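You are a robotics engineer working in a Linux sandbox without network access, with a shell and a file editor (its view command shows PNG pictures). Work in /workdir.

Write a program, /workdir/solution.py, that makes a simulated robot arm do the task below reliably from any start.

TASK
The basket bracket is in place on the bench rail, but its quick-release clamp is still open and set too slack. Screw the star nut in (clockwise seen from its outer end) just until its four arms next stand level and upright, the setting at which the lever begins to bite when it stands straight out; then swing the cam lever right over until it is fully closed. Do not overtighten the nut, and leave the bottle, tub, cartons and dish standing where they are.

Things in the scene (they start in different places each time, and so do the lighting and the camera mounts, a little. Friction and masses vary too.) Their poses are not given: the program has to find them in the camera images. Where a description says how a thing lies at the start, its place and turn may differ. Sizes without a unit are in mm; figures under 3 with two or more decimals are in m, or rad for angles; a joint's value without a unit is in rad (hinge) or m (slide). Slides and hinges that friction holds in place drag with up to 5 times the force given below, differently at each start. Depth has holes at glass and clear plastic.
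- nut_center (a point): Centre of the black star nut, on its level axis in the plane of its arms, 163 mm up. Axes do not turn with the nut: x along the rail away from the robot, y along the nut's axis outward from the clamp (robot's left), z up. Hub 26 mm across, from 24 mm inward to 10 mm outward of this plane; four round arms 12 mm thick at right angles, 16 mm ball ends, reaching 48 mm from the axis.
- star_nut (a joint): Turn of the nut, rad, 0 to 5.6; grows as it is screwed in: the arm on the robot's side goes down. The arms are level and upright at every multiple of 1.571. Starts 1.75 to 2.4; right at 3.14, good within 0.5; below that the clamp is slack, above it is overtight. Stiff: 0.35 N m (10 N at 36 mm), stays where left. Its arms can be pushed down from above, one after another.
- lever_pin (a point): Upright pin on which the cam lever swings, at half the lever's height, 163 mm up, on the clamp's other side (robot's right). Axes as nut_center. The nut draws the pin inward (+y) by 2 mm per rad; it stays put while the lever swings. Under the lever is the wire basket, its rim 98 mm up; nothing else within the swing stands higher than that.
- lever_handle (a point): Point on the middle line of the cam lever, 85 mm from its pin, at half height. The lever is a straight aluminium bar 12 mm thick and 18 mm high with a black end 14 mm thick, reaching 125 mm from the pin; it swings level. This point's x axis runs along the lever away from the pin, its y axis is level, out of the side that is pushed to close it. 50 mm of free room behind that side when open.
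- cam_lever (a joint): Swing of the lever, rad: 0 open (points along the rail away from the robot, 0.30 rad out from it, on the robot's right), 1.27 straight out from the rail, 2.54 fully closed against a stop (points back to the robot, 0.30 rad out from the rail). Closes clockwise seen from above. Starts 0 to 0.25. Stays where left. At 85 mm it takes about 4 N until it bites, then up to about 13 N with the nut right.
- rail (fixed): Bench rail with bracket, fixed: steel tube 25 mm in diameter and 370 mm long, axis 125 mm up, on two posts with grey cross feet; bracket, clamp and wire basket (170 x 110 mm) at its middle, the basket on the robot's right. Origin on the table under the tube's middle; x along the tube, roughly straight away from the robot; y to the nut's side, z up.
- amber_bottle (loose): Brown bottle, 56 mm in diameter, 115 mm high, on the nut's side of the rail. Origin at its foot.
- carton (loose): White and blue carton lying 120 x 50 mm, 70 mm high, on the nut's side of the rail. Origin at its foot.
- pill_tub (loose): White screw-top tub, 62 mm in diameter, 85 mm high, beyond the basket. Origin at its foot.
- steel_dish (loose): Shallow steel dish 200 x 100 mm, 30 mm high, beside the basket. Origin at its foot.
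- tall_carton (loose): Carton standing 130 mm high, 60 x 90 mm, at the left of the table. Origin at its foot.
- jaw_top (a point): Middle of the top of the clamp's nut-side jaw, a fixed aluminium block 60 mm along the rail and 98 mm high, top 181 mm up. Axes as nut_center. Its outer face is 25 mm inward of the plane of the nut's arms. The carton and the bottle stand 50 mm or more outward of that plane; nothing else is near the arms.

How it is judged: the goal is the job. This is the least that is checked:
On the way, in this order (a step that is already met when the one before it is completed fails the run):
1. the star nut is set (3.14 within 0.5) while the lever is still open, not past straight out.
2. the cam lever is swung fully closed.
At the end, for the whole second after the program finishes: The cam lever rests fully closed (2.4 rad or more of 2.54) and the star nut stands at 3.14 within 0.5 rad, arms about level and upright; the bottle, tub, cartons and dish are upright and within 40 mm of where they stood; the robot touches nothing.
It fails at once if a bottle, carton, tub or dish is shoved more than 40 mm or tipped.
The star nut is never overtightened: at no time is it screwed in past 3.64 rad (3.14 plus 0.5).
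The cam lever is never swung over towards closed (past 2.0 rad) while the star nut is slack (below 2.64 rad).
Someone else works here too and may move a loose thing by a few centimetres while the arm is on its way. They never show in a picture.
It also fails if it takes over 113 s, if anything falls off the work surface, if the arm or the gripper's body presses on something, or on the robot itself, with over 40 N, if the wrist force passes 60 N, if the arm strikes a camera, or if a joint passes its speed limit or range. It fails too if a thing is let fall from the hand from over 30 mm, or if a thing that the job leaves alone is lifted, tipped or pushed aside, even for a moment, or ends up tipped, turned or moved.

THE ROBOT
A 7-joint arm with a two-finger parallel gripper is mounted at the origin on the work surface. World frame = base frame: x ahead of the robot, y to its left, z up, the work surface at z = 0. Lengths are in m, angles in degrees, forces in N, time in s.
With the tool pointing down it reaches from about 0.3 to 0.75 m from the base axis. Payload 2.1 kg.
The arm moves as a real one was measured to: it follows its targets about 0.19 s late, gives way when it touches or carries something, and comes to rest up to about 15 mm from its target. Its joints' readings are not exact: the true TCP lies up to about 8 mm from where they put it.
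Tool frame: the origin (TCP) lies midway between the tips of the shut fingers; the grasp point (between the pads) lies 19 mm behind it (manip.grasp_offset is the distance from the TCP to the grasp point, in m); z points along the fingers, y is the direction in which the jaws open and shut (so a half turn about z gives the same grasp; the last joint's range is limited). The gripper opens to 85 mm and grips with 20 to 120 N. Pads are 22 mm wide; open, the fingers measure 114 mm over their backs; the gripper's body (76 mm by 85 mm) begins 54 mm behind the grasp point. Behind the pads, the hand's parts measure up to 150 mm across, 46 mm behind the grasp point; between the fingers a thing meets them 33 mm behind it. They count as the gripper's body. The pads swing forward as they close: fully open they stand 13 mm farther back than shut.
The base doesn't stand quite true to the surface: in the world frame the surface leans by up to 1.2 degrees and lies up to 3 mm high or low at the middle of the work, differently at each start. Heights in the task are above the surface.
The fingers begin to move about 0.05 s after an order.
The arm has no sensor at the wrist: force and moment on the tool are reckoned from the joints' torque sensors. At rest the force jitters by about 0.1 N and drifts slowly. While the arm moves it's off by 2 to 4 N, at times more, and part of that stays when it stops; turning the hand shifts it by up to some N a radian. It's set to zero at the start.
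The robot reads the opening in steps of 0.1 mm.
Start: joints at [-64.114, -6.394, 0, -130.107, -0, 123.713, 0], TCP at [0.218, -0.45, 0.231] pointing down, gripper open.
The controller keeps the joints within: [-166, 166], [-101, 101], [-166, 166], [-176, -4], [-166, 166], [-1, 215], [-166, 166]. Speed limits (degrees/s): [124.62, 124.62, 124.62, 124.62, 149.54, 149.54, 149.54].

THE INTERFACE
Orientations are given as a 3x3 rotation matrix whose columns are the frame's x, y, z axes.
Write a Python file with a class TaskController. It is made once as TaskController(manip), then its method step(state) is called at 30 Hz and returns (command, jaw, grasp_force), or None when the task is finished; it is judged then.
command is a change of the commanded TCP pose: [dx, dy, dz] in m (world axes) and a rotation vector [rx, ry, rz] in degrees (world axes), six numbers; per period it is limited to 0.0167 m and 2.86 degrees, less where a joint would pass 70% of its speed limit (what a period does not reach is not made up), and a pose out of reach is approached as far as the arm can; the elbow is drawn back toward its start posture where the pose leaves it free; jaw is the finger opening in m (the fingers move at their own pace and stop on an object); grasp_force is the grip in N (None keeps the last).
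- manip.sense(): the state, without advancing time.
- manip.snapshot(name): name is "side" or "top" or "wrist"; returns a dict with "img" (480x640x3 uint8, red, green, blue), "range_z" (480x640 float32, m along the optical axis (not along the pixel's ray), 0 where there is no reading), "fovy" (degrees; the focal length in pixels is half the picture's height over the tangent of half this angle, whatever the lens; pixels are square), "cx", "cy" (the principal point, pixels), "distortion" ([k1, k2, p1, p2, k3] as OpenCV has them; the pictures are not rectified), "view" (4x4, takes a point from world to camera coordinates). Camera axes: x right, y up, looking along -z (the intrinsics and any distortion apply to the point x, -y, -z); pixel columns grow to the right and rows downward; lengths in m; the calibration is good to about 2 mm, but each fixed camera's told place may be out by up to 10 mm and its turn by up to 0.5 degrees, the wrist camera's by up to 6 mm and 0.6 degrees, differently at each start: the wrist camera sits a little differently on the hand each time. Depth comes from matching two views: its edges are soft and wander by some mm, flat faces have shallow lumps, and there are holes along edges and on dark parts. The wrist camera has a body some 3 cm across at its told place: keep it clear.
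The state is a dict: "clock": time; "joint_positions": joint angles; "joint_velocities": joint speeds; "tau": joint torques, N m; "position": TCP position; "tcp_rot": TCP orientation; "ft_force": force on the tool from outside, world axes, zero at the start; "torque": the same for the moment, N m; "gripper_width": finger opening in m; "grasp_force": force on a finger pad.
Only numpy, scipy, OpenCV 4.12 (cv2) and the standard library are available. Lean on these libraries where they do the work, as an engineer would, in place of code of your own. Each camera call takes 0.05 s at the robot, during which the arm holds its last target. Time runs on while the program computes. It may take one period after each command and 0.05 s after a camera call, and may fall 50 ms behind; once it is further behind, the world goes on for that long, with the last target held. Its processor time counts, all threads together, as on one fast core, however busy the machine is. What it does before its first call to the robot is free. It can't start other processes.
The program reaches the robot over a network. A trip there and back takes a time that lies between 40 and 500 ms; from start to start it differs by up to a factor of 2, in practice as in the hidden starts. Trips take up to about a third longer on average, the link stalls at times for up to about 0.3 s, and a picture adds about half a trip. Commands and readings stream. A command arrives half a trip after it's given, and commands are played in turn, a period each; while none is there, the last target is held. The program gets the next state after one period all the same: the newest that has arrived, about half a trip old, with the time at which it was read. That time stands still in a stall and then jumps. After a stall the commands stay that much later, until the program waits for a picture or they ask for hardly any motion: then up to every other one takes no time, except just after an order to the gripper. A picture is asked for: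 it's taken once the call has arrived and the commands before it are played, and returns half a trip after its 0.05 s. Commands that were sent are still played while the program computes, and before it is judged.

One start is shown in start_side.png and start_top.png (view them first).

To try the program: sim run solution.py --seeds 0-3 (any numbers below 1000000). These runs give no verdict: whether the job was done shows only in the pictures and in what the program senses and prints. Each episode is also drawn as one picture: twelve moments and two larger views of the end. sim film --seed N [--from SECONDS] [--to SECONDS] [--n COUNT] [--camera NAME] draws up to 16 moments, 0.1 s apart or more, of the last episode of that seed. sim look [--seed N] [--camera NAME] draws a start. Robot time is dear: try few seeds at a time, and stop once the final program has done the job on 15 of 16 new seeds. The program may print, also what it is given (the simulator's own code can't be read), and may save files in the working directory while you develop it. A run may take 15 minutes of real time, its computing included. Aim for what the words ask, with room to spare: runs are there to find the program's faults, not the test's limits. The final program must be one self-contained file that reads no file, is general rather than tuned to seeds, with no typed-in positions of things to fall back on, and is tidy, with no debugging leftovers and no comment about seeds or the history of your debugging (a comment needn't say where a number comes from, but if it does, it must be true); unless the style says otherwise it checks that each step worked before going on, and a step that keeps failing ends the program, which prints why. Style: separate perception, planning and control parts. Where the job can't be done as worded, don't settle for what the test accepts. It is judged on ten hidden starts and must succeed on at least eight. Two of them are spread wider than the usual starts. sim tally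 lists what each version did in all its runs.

View /workdir/start_side.png

View /workdir/start_top.png

```bash
cd /workdir; ls -la; sim --help; sim run --help; sim film --help; sim look --help; nproc; python3 -c "import matplotlib; print(matplotlib.__version__)"; python3 -V
```

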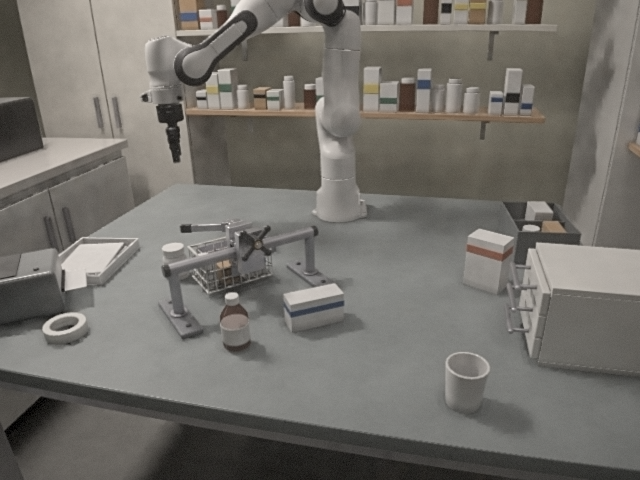

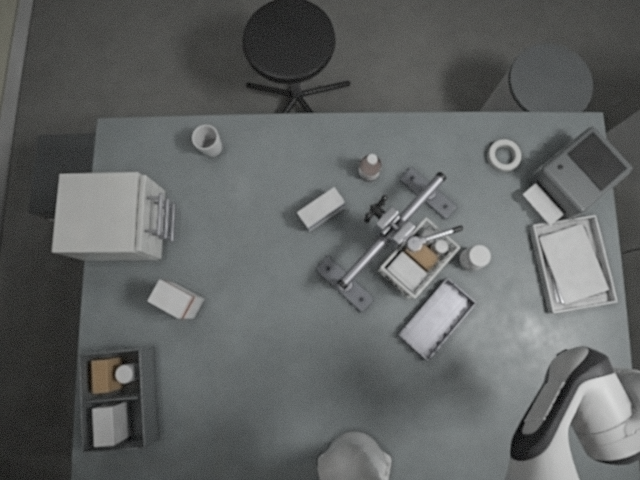

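```text
total 812
drwxr-xr-x  3 agent agent   4096 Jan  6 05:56 .
drwxr-xr-x 23 root  root    4096 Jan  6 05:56 ..
drwxr-xr-x  2 agent agent   4096 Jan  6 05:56 pics
-rw-r--r--  1 agent agent 392732 Jan  1  1970 start_side.png
-rw-r--r--  1 agent agent 425466 Jan  1  1970 start_top.png
usage: sim [-h] {run,look,film,tally} ...

positional arguments:
  {run,look,film,tally}

options:
  -h, --help            show this help message and exit
usage: sim run [-h] [--seeds SEEDS] [--film] program

positional arguments:
  program

options:
  -h, --help     show this help message and exit
  --seeds SEEDS
  --film
usage: sim film [-h] [--seed SEED] [--from START] [--to STOP] [--n N]
                [--camera CAMERA]

options:
  -h, --help       show this help message and exit
  --seed SEED
  --from START
  --to STOP
  --n N
  --camera CAMERA
usage: sim look [-h] [--seed SEED] [--camera CAMERA]

options:
  -h, --help       show this help message and exit
  --seed SEED
  --camera CAMERA
4
Python 3.13.15
Traceback (most recent call last):
  File "<string>", line 1, in <module>
    import matplotlib; print(matplotlib.__version__)
    ^^^^^^^^^^^^^^^^^
ModuleNotFoundError: No module named 'matplotlib'
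```

```bash
cd /workdir; for s in 0 1 2 3 4 5; do sim look --seed $s --camera top; done; sim look --seed 0 --camera wrist; ls pics
cat > cap.py <<'E'
import numpy as np, pickle, time
class TaskController:
    def __init__(s, m):
        s.m=m; s.n=0
        d={k:m.snapshot(k) for k in ('top','side','wrist')}
        d['st']=m.sense(); print(d['st'], m.grasp_offset, [x for x in dir(m) if x[0]!='_'])
        for k in ('top','side','wrist'): print(k,{a:b for a,b in d[k].items() if a not in('img','range_z')}, np.linalg.inv(d[k]['view']))
        pickle.dump(d,open('data/cap_%d.pkl'%(time.time()*1000),'wb'))
    def step(s,st): return None
E
mkdir -p data; sim run cap.py --seeds 0-0; ls data
```

```text
picture: /workdir/pics/look_1.png
picture: /workdir/pics/look_2.png
picture: /workdir/pics/look_3.png
picture: /workdir/pics/look_4.png
picture: /workdir/pics/look_5.png
picture: /workdir/pics/look_6.png
picture: /workdir/pics/look_7.png
look_1.png
look_2.png
look_3.png
look_4.png
look_5.png
look_6.png
look_7.png
seed 0: ran (3.45 s)
  peaks (forces smoothed over 0.04 s; joint_speed as a share of its limit): {'wrist_N': 0.07, 'joint_speed': 0.0}
  printed:
    {'clock': 1.9333, 'joint_positions': array([-6.41139845e+01, -6.40744993e+00,  2.13698575e-04, -1.30190866e+02,
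            5.44862628e-04,  1.23717198e+02,  1.69825228e-04]), 'joint_velocities': array([-0.03967569, -0.00357777,  0.04601115,  0.00676064, -0.01376322,
           -0.0158883 ,  0.09245514]), 'tau': array([-1.10370799e-01, -2.60087829e+01, -2.30909829e-01,  2.26726931e+01,
            5.44046786e-01,  2.49818273e+00,  4.35353157e-03]), 'position': array([ 0.21804542, -0.44931774,  0.23077577]), 'tcp_rot': array([[ 4.36577843e-01, -8.99666349e-01, -4.97828001e-04],
           [-8.99665744e-01, -4.36578127e-01,  1.04302829e-03],
           [-1.15571827e-03, -7.48424169e-06, -9.99999332e-01]]), 'ft_force': array([0.07184764, 0.01589491, 0.07472672]), 'torque': array([-0.01718381, -0.00213219, -0.0049226 ]), 'grasp_force': 0.0, 'gripper_width': 0.085426} 0.0187 ['Unreachable', 'grasp_offset', 'sense', 'snapshot']
    top {'fovy': 54.89465959039576, 'cx': 320.50983826045615, 'cy': 239.00138751785505, 'distortion': array([-0.06532891,  0.        ,  0.        ,  0.        ,  0.        ]), 'view': array([[-0.01014431, -0.99990202, -0.00964556,  0.05843216],
           [ 0.98394726, -0.01170025,  0.17807551, -0.55835388],
           [-0.17817092, -0.00768427,  0.98396955, -1.17242283],
           [ 0.        ,  0.        ,  0.        ,  1.        ]])} [[-0.01014431  0.98394726 -0.17817092  0.34109187]
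     [-0.99990202 -0.01170025 -0.00768427  0.04288434]
     [-0.00964556  0.17807551  0.98396955  1.25362113]
     [ 0.          0.          0.          1.        ]]
    side {'fovy': 51.386566377254525, 'cx': 324.12659975412316, 'cy': 246.3775719821108, 'distortion': array([-0.06868732,  0.        ,  0.        ,  0.        ,  0.        ]), 'view': array([[-0.28122129,  0.95915243,  0.03067903,  0.10026822],
           [-0.35360273, -0.13328935,  0.92585045,  0.0775779 ],
           [ 0.8921209 ,  0.24952067,  0.37664272, -1.68554366],
           [ 0.        ,  0.        ,  0.        ,  1.        ]])} [[-0.28122129 -0.35360273  0.8921209   1.55933804]
     [ 0.95915243 -0.13328935  0.24952067  0.33474578]
     [ 0.03067903  0.92585045  0.37664272  0.55994609]
     [ 0.          0.          0.          1.        ]]
    wrist {'fovy': 58.10118794784954, 'cx': 323.807100877618, 'cy': 238.05305312319848, 'distortion': array([-0.04997574,  0.        ,  0.        ,  0.        ,  0.        ]), 'view': array([[ 8.99786853e-01,  4.36329633e-01,  2.65664832e-04,
            -2.48415534e-03],
           [-4.18194187e-01,  8.62561834e-01, -2.84781854e-01,
             5.15785111e-01],
           [-1.24487914e-01,  2.56131869e-01,  9.58592314e-01,
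            -2.36539533e-01],
           [ 0.00000000e+00,  0.00000000e+00,  0.00000000e+00,
             1.00000000e+00]])} [[ 8.99786853e-01 -4.18194187e-01 -1.24487914e-01  1.88487232e-01]
     [ 4.36329633e-01  8.62561834e-01  2.56131869e-01 -3.83227328e-01]
     [ 2.65664832e-04 -2.84781854e-01  9.58592314e-01  3.73631878e-01]
     [ 0.00000000e+00  0.00000000e+00  0.00000000e+00  1.00000000e+00]]
1 run
cap_1799215122487.pkl
```

```bash
cd /workdir; python3 -c "
import cv2,numpy as np
I=[cv2.imread(f'pics/look_{i}.png') for i in range(1,7)]
print(I[0].shape)
cv2.imwrite('m.png',np.vstack([np.hstack(I[:3]),np.hstack(I[3:])]))"
```

View /workdir/m.png

View /workdir/pics/look_7.png

```text
(480, 640, 3)
```

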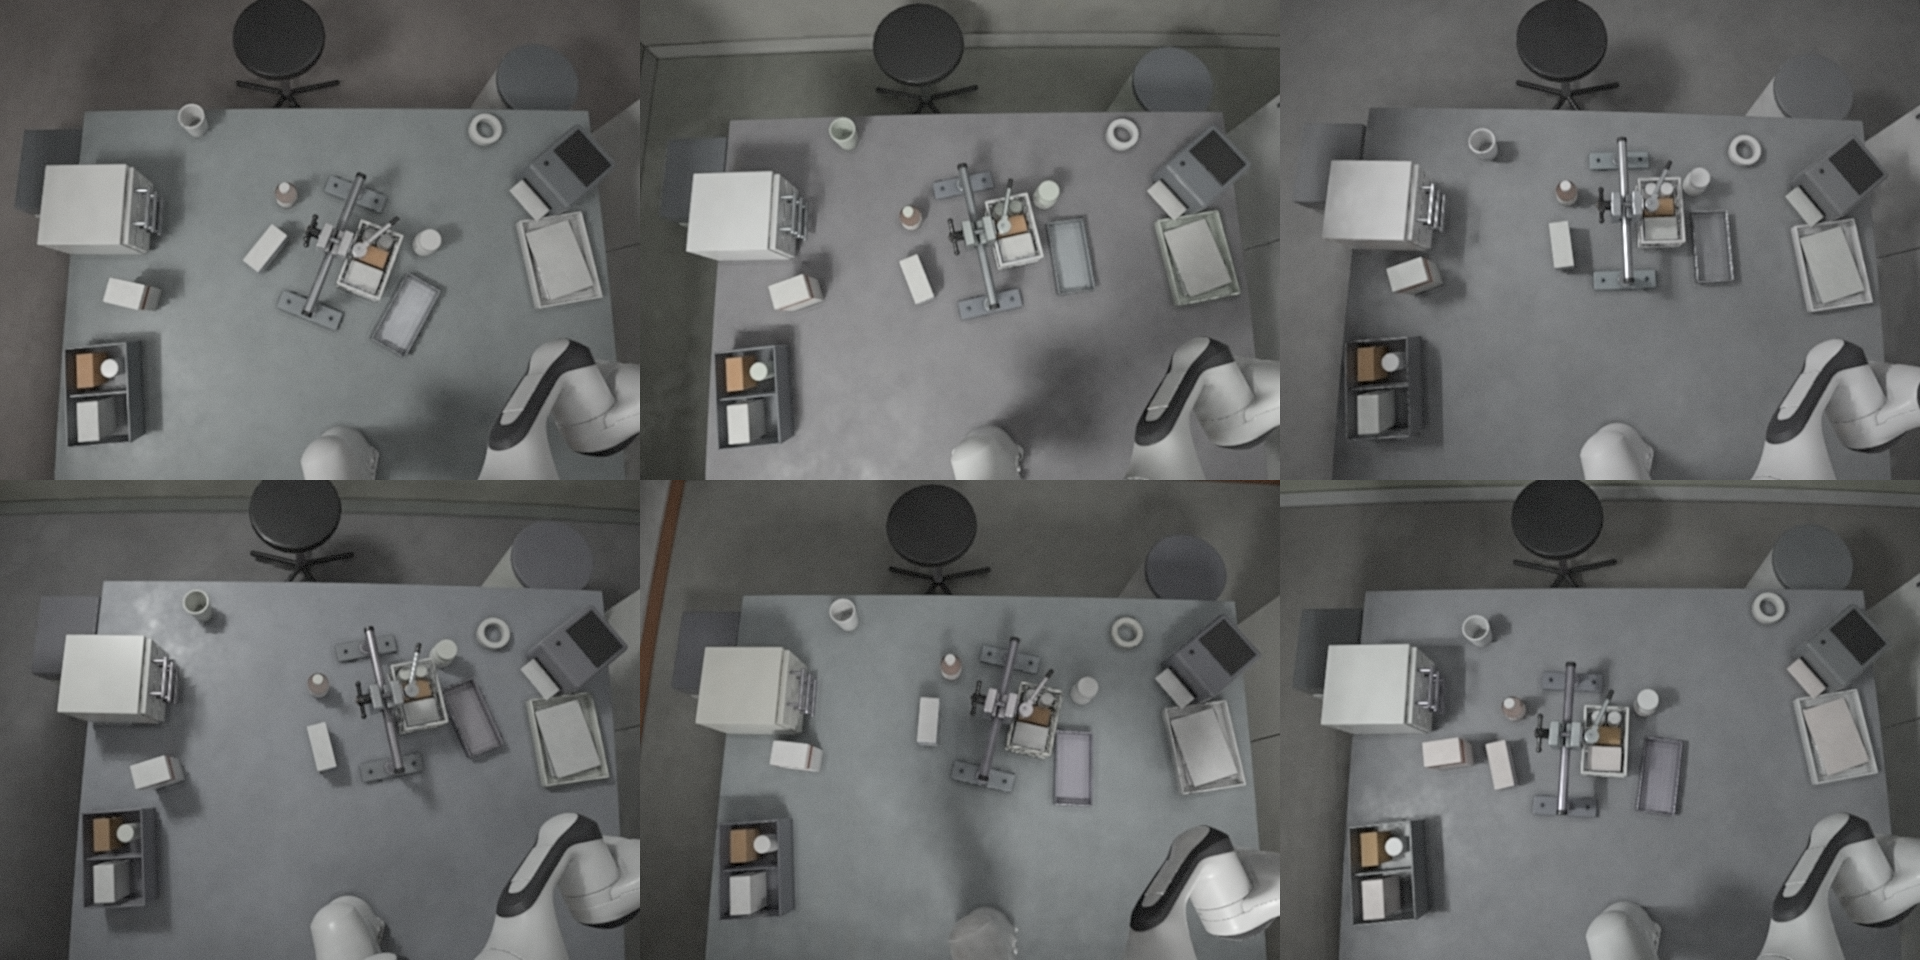

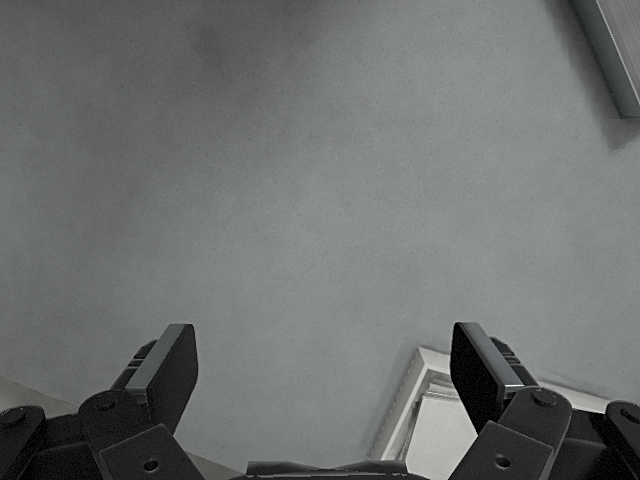

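```bash
cd /workdir; cat > u.py <<'E'
import numpy as np, cv2, pickle, glob
def K(s):
    f=240/np.tan(np.radians(s['fovy'])/2); return np.array([[f,0,s['cx']],[0,f,s['cy']],[0,0,1]])
def cloud(s):
    u,v=np.meshgrid(np.arange(640.),np.arange(480.))
    n=cv2.undistortPoints(np.dstack([u,v]).reshape(-1,1,2),K(s),s['distortion']).reshape(480,640,2)
    z=s['range_z']; P=np.dstack([n[...,0]*z,-n[...,1]*z,-z]); T=np.linalg.inv(s['view'])
    W=P@T[:3,:3].T+T[:3,3]; W[z<=0]=np.nan; return W
def col(h,a,b):
    c=cv2.applyColorMap(np.uint8(np.clip(np.nan_to_num((h-a)/(b-a)),0,1)*255),cv2.COLORMAP_TURBO); c[np.isnan(h)]=0; return c
E
python3 -c "
from u import *
d=pickle.load(open(glob.glob('data/cap*')[0],'rb'))
r=[]
for k,(y,x) in (('top',(150,240)),('side',(180,130))):
    W=cloud(d[k]); a=d[k]['img'][...,::-1]; c=col(W[...,2],-0.02,0.22)
    r.append(np.hstack([cv2.resize(i[y:y+190,x:x+220],None,fx=4,fy=4,interpolation=cv2.INTER_NEAREST) for i in (a,c)]))
cv2.imwrite('m.png',np.vstack(r))
cv2.imwrite('m2.png',np.hstack([d['wrist']['img'][...,::-1],col(np.where(d['wrist']['range_z']>0,d['wrist']['range_z'],np.nan),0.05,0.45)]))
"
```

View /workdir/m.png

View /workdir/m2.png

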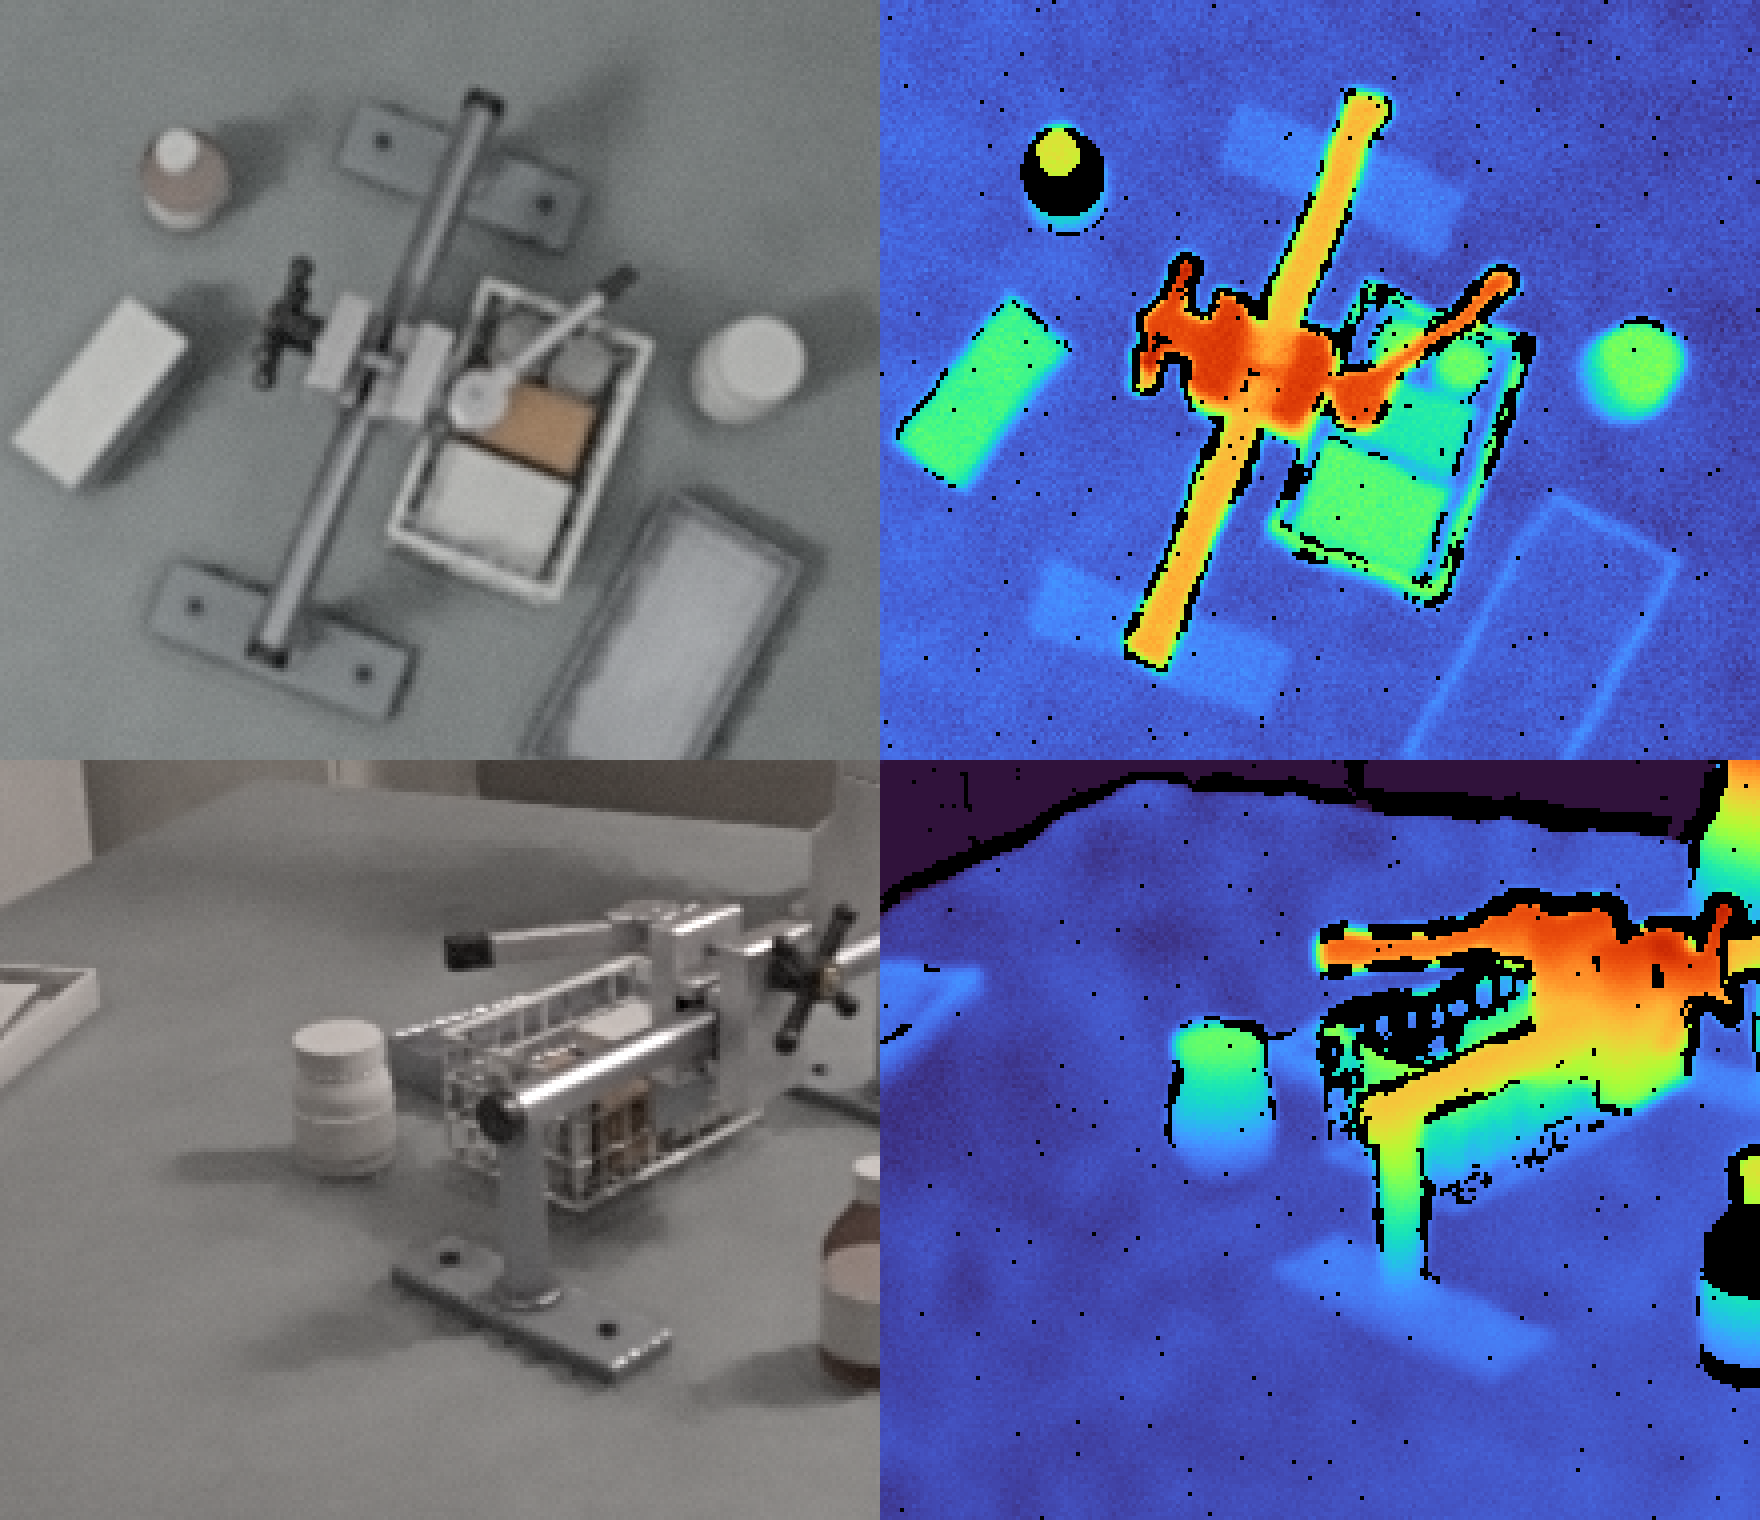

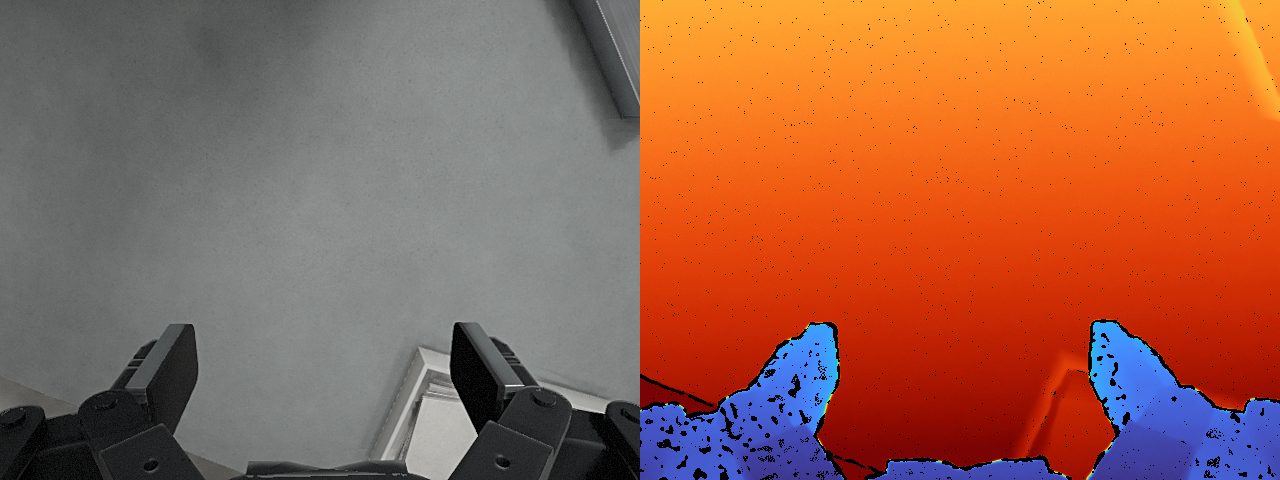

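```bash
cd /workdir; cat > base.py <<'E'
import cv2
import numpy as np
from scipy.spatial.transform import Rotation
DT=1/30
def rot(axis,a): return Rotation.from_rotvec(np.asarray(axis,float)*a).as_matrix()
X,Y,Z=np.eye(3)
DOWN=np.diag([1.,-1,-1])
class View:
    def __init__(s,shot):
        s.img=shot['img']; s.depth=shot['range_z']
        f=240/np.tan(np.radians(shot['fovy'])/2)
        s.K=np.array([[f,0,shot['cx']],[0,f,shot['cy']],[0,0,1]]); s.dist=np.asarray(shot['distortion'],float)
        T=np.linalg.inv(shot['view']); s.R=T[:3,:3]@DOWN; s.t=T[:3,3].copy()
    def points(s,step=1):
        v,u=np.nonzero(s.depth[::step,::step]>0); u,v=u*step,v*step
        n=cv2.undistortPoints(np.c_[u,v].astype(np.float32)[:,None],s.K,s.dist)[:,0]
        return (np.c_[n,np.ones(len(n))]*s.depth[v,u][:,None])@s.R.T+s.t
    def project(s,P):
        return cv2.projectPoints((np.reshape(P,(-1,3))-s.t)@s.R,np.zeros(3),np.zeros(3),s.K,s.dist)[0][:,0]
def fit_table(P):
    P=P[(abs(P[:,2])<0.04)&(P[:,0]>0.2)&(P[:,0]<0.85)&(abs(P[:,1])<0.45)][::5]
    A=np.c_[P[:,:2],np.ones(len(P))]; c=np.array([0,0,np.median(P[:,2])])
    for tol in (0.02,0.01,0.005,0.004):
        k=abs(A@c-P[:,2])<tol; c=np.linalg.lstsq(A[k],P[k,2],rcond=None)[0]
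    return c
def find_rail(P,c):
    h=P[:,2]-P[:,:2]@c[:2]-c[2]
    cell=0.005; lo=np.array([0.15,-0.55]); shape=(160,220)
    ij=np.floor((P[:,:2]-lo)/cell).astype(int); k=np.all((ij>=0)&(ij<shape),1)
    H=np.zeros(shape,np.float32); np.maximum.at(H,tuple(ij[k].T),h[k])
    tube=((H>0.112)&(H<0.15)).astype(np.float32); high=(H>0.112).astype(np.float32); clamp=((H>0.155)&(H<0.2)).astype(np.float32)
    gx,gy=np.mgrid[-42:43,-42:43]*cell; best=(-9,)
    for yaw in np.radians(np.arange(-75,76,3)):
        x=abs(gx*np.cos(yaw)+gy*np.sin(yaw)); y=abs(-gx*np.sin(yaw)+gy*np.cos(yaw))
        sc=0
        for m,im,w in (((x>0.04)&(x<0.185)&(y<0.01),tube,1),((x>0.06)&(x<0.2)&(y>0.02)&(y<0.04),high,-1),((x<0.03)&(y<0.045),clamp,0.5)):
            sc=sc+w*cv2.filter2D(im,-1,np.float32(m/m.sum()),borderType=cv2.BORDER_CONSTANT)
        i=np.unravel_index(sc.argmax(),shape)
        if sc[i]>best[0]: best=(sc[i],lo+(np.array(i)+0.5)*cell,yaw)
    return best
class Arm:
    def __init__(s,st):
        s.st=st; s.p=np.array(st['position']); s.R=np.array(st['tcp_rot']); s.jaw=0.085; s.grip=40.
    def send(s,p,R):
        c=np.r_[p-s.p,np.degrees(Rotation.from_matrix(R@s.R.T).as_rotvec())]; s.p=np.array(p); s.R=R
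        yield c,s.jaw,s.grip
    def hold(s,t):
        for _ in range(round(t/DT)): yield from s.send(s.p,s.R)
    def move(s,p,R,v=0.2,w=50):
        p0,R0=s.p,s.R; rv=Rotation.from_matrix(R@R0.T).as_rotvec()
        n=int(max(1.5*np.linalg.norm(p-p0)/v,1.5*np.degrees(np.linalg.norm(rv))/w,0.3)/DT)
        for i in range(1,n+1):
            u=i/n; u=u*u*(3-2*u); yield from s.send(p0+u*(p-p0),rot(rv,u)@R0)
E
cat > cap2b.py <<'E'
import pickle,time
class TaskController:
    def __init__(s,m): s.m=m; s.a=Arm(m.sense()); s.g=s.run(); s.log=[]
    def step(s,st):
        s.a.st=st; s.log.append((st,s.a.p,s.a.R)); return next(s.g,None)
    def run(s):
        a=s.a; D={}
        def snap(n,cam='wrist'):
            D[n]=s.m.snapshot(cam); D[n]['st']=s.m.sense(); print(n,round(a.st['clock'],1),(a.st['position']-a.p).round(4),a.st['joint_positions'].round(0),a.st['ft_force'].round(1))
        snap('top','top'); snap('side','side'); snap('start')
        P=View(D['top']).points(); c=fit_table(P); sc,o,yaw=find_rail(P,c); print(c,sc,o,yaw)
        O=np.r_[o,o@c[:2]+c[2]]; F=rot(Z,yaw); D['rail']=(O,F)
        W=lambda *p:O+F@np.array(p)
        a.jaw=0.03
        yield from a.move(a.p+[0,0,0.08],a.R)
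        yield from a.move(W(0.03,-0.01,0.32),F@DOWN); yield from a.hold(1); snap('over')
        R=F@rot(X,np.radians(-25))@rot(Z,-np.pi/2)@DOWN
        yield from a.move(W(0,0.13,0.27),R); yield from a.hold(1); snap('obl')
        R=F@rot(Z,-np.pi/2)@DOWN
        yield from a.move(W(0,0.08,0.26),R); yield from a.hold(1); snap('obl2')
        yield from a.move(W(-0.02,0.07,0.25),F@DOWN); yield from a.hold(1); snap('pre')
        a.jaw=0; yield from a.hold(1.5); snap('shut')
        D['log']=s.log
        pickle.dump(D,open('data/v_%d.pkl'%(time.time()*1000),'wb'))
E
cat base.py cap2b.py > cap2.py; sim run cap2.py --seeds 0-2; python3 -c "
from u import *
fs=sorted(glob.glob('data/v_*'))
d=pickle.load(open(fs[0],'rb'))
r=[]
for k in ('over','obl','obl2','pre','shut'):
    r.append(np.vstack([d[k]['img'][...,::-1],col(cloud(d[k])[...,2],0.05,0.25)]))
cv2.imwrite('m.png',np.hstack(r[:3]));cv2.imwrite('m2.png',np.hstack(r[3:]))
"
```

View /workdir/m.png

View /workdir/m2.png

```text
seed 0: ran (24.66 s, 1.08 s of it while the program computed)
  peaks (forces smoothed over 0.04 s; joint_speed as a share of its limit): {'wrist_N': 1.84, 'joint_speed': 0.45}
  printed:
    top 0.0 [0. 0. 0.] [ -64.   -6.    0. -130.   -0.  124.    0.] [0. 0. 0.]
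    side 0.0 [0. 0. 0.] [ -64.   -6.    0. -130.   -0.  124.    0.] [0. 0. 0.]
    start 0.0 [0. 0. 0.] [ -64.   -6.    0. -130.   -0.  124.    0.] [0. 0. 0.]
    [-0.00346221  0.01267825  0.00644288] 1.2785685 [0.5325 0.0175] -0.3665191429188092
    over 8.8 [-0.0013  0.0005 -0.0037] [ -16.   -2.   16. -111.    1.  110.   20.] [-5.3 -0.6  0.3]
    obl 13.3 [-0.0006 -0.0042 -0.0036] [ 19.  21.   3. -88. -20.  92. 136.] [ 3.8 -3.  -2.6]
    obl2 15.8 [-0.0003 -0.0062 -0.0034] [  12.    4.   -3. -112.   -1.  115.  121.] [ 4.2 -3.1 -1.4]
    pre 20.2 [ 0.0014 -0.0026 -0.0036] [  11.    1.   -1. -118.   -1.  118.   32.] [-4.2  0.5 -0. ]
    shut 22.4 [ 0.0014 -0.0026 -0.0037] [  11.    1.   -1. -118.   -1.  118.   32.] [-4.1  0.5 -0.1]
seed 1: ran (23.76 s, 1.2 s of it while the program computed)
  peaks (forces smoothed over 0.04 s; joint_speed as a share of its limit): {'wrist_N': 1.82, 'joint_speed': 0.48}
  printed:
    top 0.0 [0. 0. 0.] [ -64.   -6.    0. -130.    0.  124.   -0.] [0. 0. 0.]
    side 0.0 [0. 0. 0.] [ -64.   -6.    0. -130.    0.  124.   -0.] [0. 0. 0.]
    start 0.0 [0. 0. 0.] [ -64.   -6.    0. -130.    0.  124.   -0.] [0. 0. 0.]
    [-0.01852866  0.00623495  0.0096617 ] 1.2796463 [0.5475 0.0275] 0.20943951023931956
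    over 8.6 [-0.0011  0.0012 -0.0036] [ -11.    3.   14. -107.   -0.  110.   -8.] [2.2 5.2 1.6]
    obl 13.0 [-0.0032 -0.001  -0.0047] [  16.    3.   11. -116.  -25.  110.  115.] [-1.2  1.6  2.9]
    obl2 15.3 [ 0.0013 -0.0064 -0.004 ] [  12.    0.   -1. -118.   -1.  117.   90.] [-0.5  0.3  0.2]
    pre 19.5 [ 0.0012 -0.0015 -0.0033] [  12.   -3.   -1. -123.   -1.  119.   -0.] [2.5 4.  0.2]
    shut 21.6 [ 0.0013 -0.0022 -0.0033] [  12.   -3.   -1. -123.   -1.  119.   -1.] [2.5 3.9 0.3]
seed 2: ran (23.41 s, 1.62 s of it while the program computed)
  peaks (forces smoothed over 0.04 s; joint_speed as a share of its limit): {'wrist_N': 1.92, 'joint_speed': 0.45}
  printed:
    top 0.0 [0. 0. 0.] [ -64.   -6.    0. -130.   -0.  124.    0.] [0. 0. 0.]
    side 0.0 [0. 0. 0.] [ -64.   -6.    0. -130.   -0.  124.    0.] [0. 0. 0.]
    start 0.0 [0. 0. 0.] [ -64.   -6.    0. -130.   -0.  124.    0.] [0. 0. 0.]
    [ 0.00743685  0.01491414 -0.00235068] 1.3210979 [ 0.6275 -0.0075] 0.05235987755982989
    over 8.7 [-0.001  -0.0014 -0.0036] [-11.  18.  12. -86.  -4. 105.  -1.] [-0.3  0.8 -0.3]
    obl 12.9 [-0.0027 -0.0013 -0.0042] [ 23.  19.  -3. -93. -23. 104. 113.] [ 0.5 -1.6  0.3]
    obl2 15.1 [ 0.0009 -0.0044 -0.0045] [ 11.  15.  -5. -98.   0. 112.  94.] [ 0.4 -1.  -0.6]
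    pre 19.2 [ 0.0015  0.0016 -0.004 ] [   4.   12.    2. -104.    0.  115.    4.] [0.  2.3 0.9]
    shut 21.2 [ 0.0015  0.0016 -0.004 ] [   4.   12.    2. -104.    0.  115.    4.] [0.1 2.3 0.7]
seed 0 drawn, picture: /workdir/pics/film_4_0.png
seed 1 drawn, picture: /workdir/pics/film_4_1.png
seed 2 drawn, picture: /workdir/pics/film_4_2.png
3 run
```

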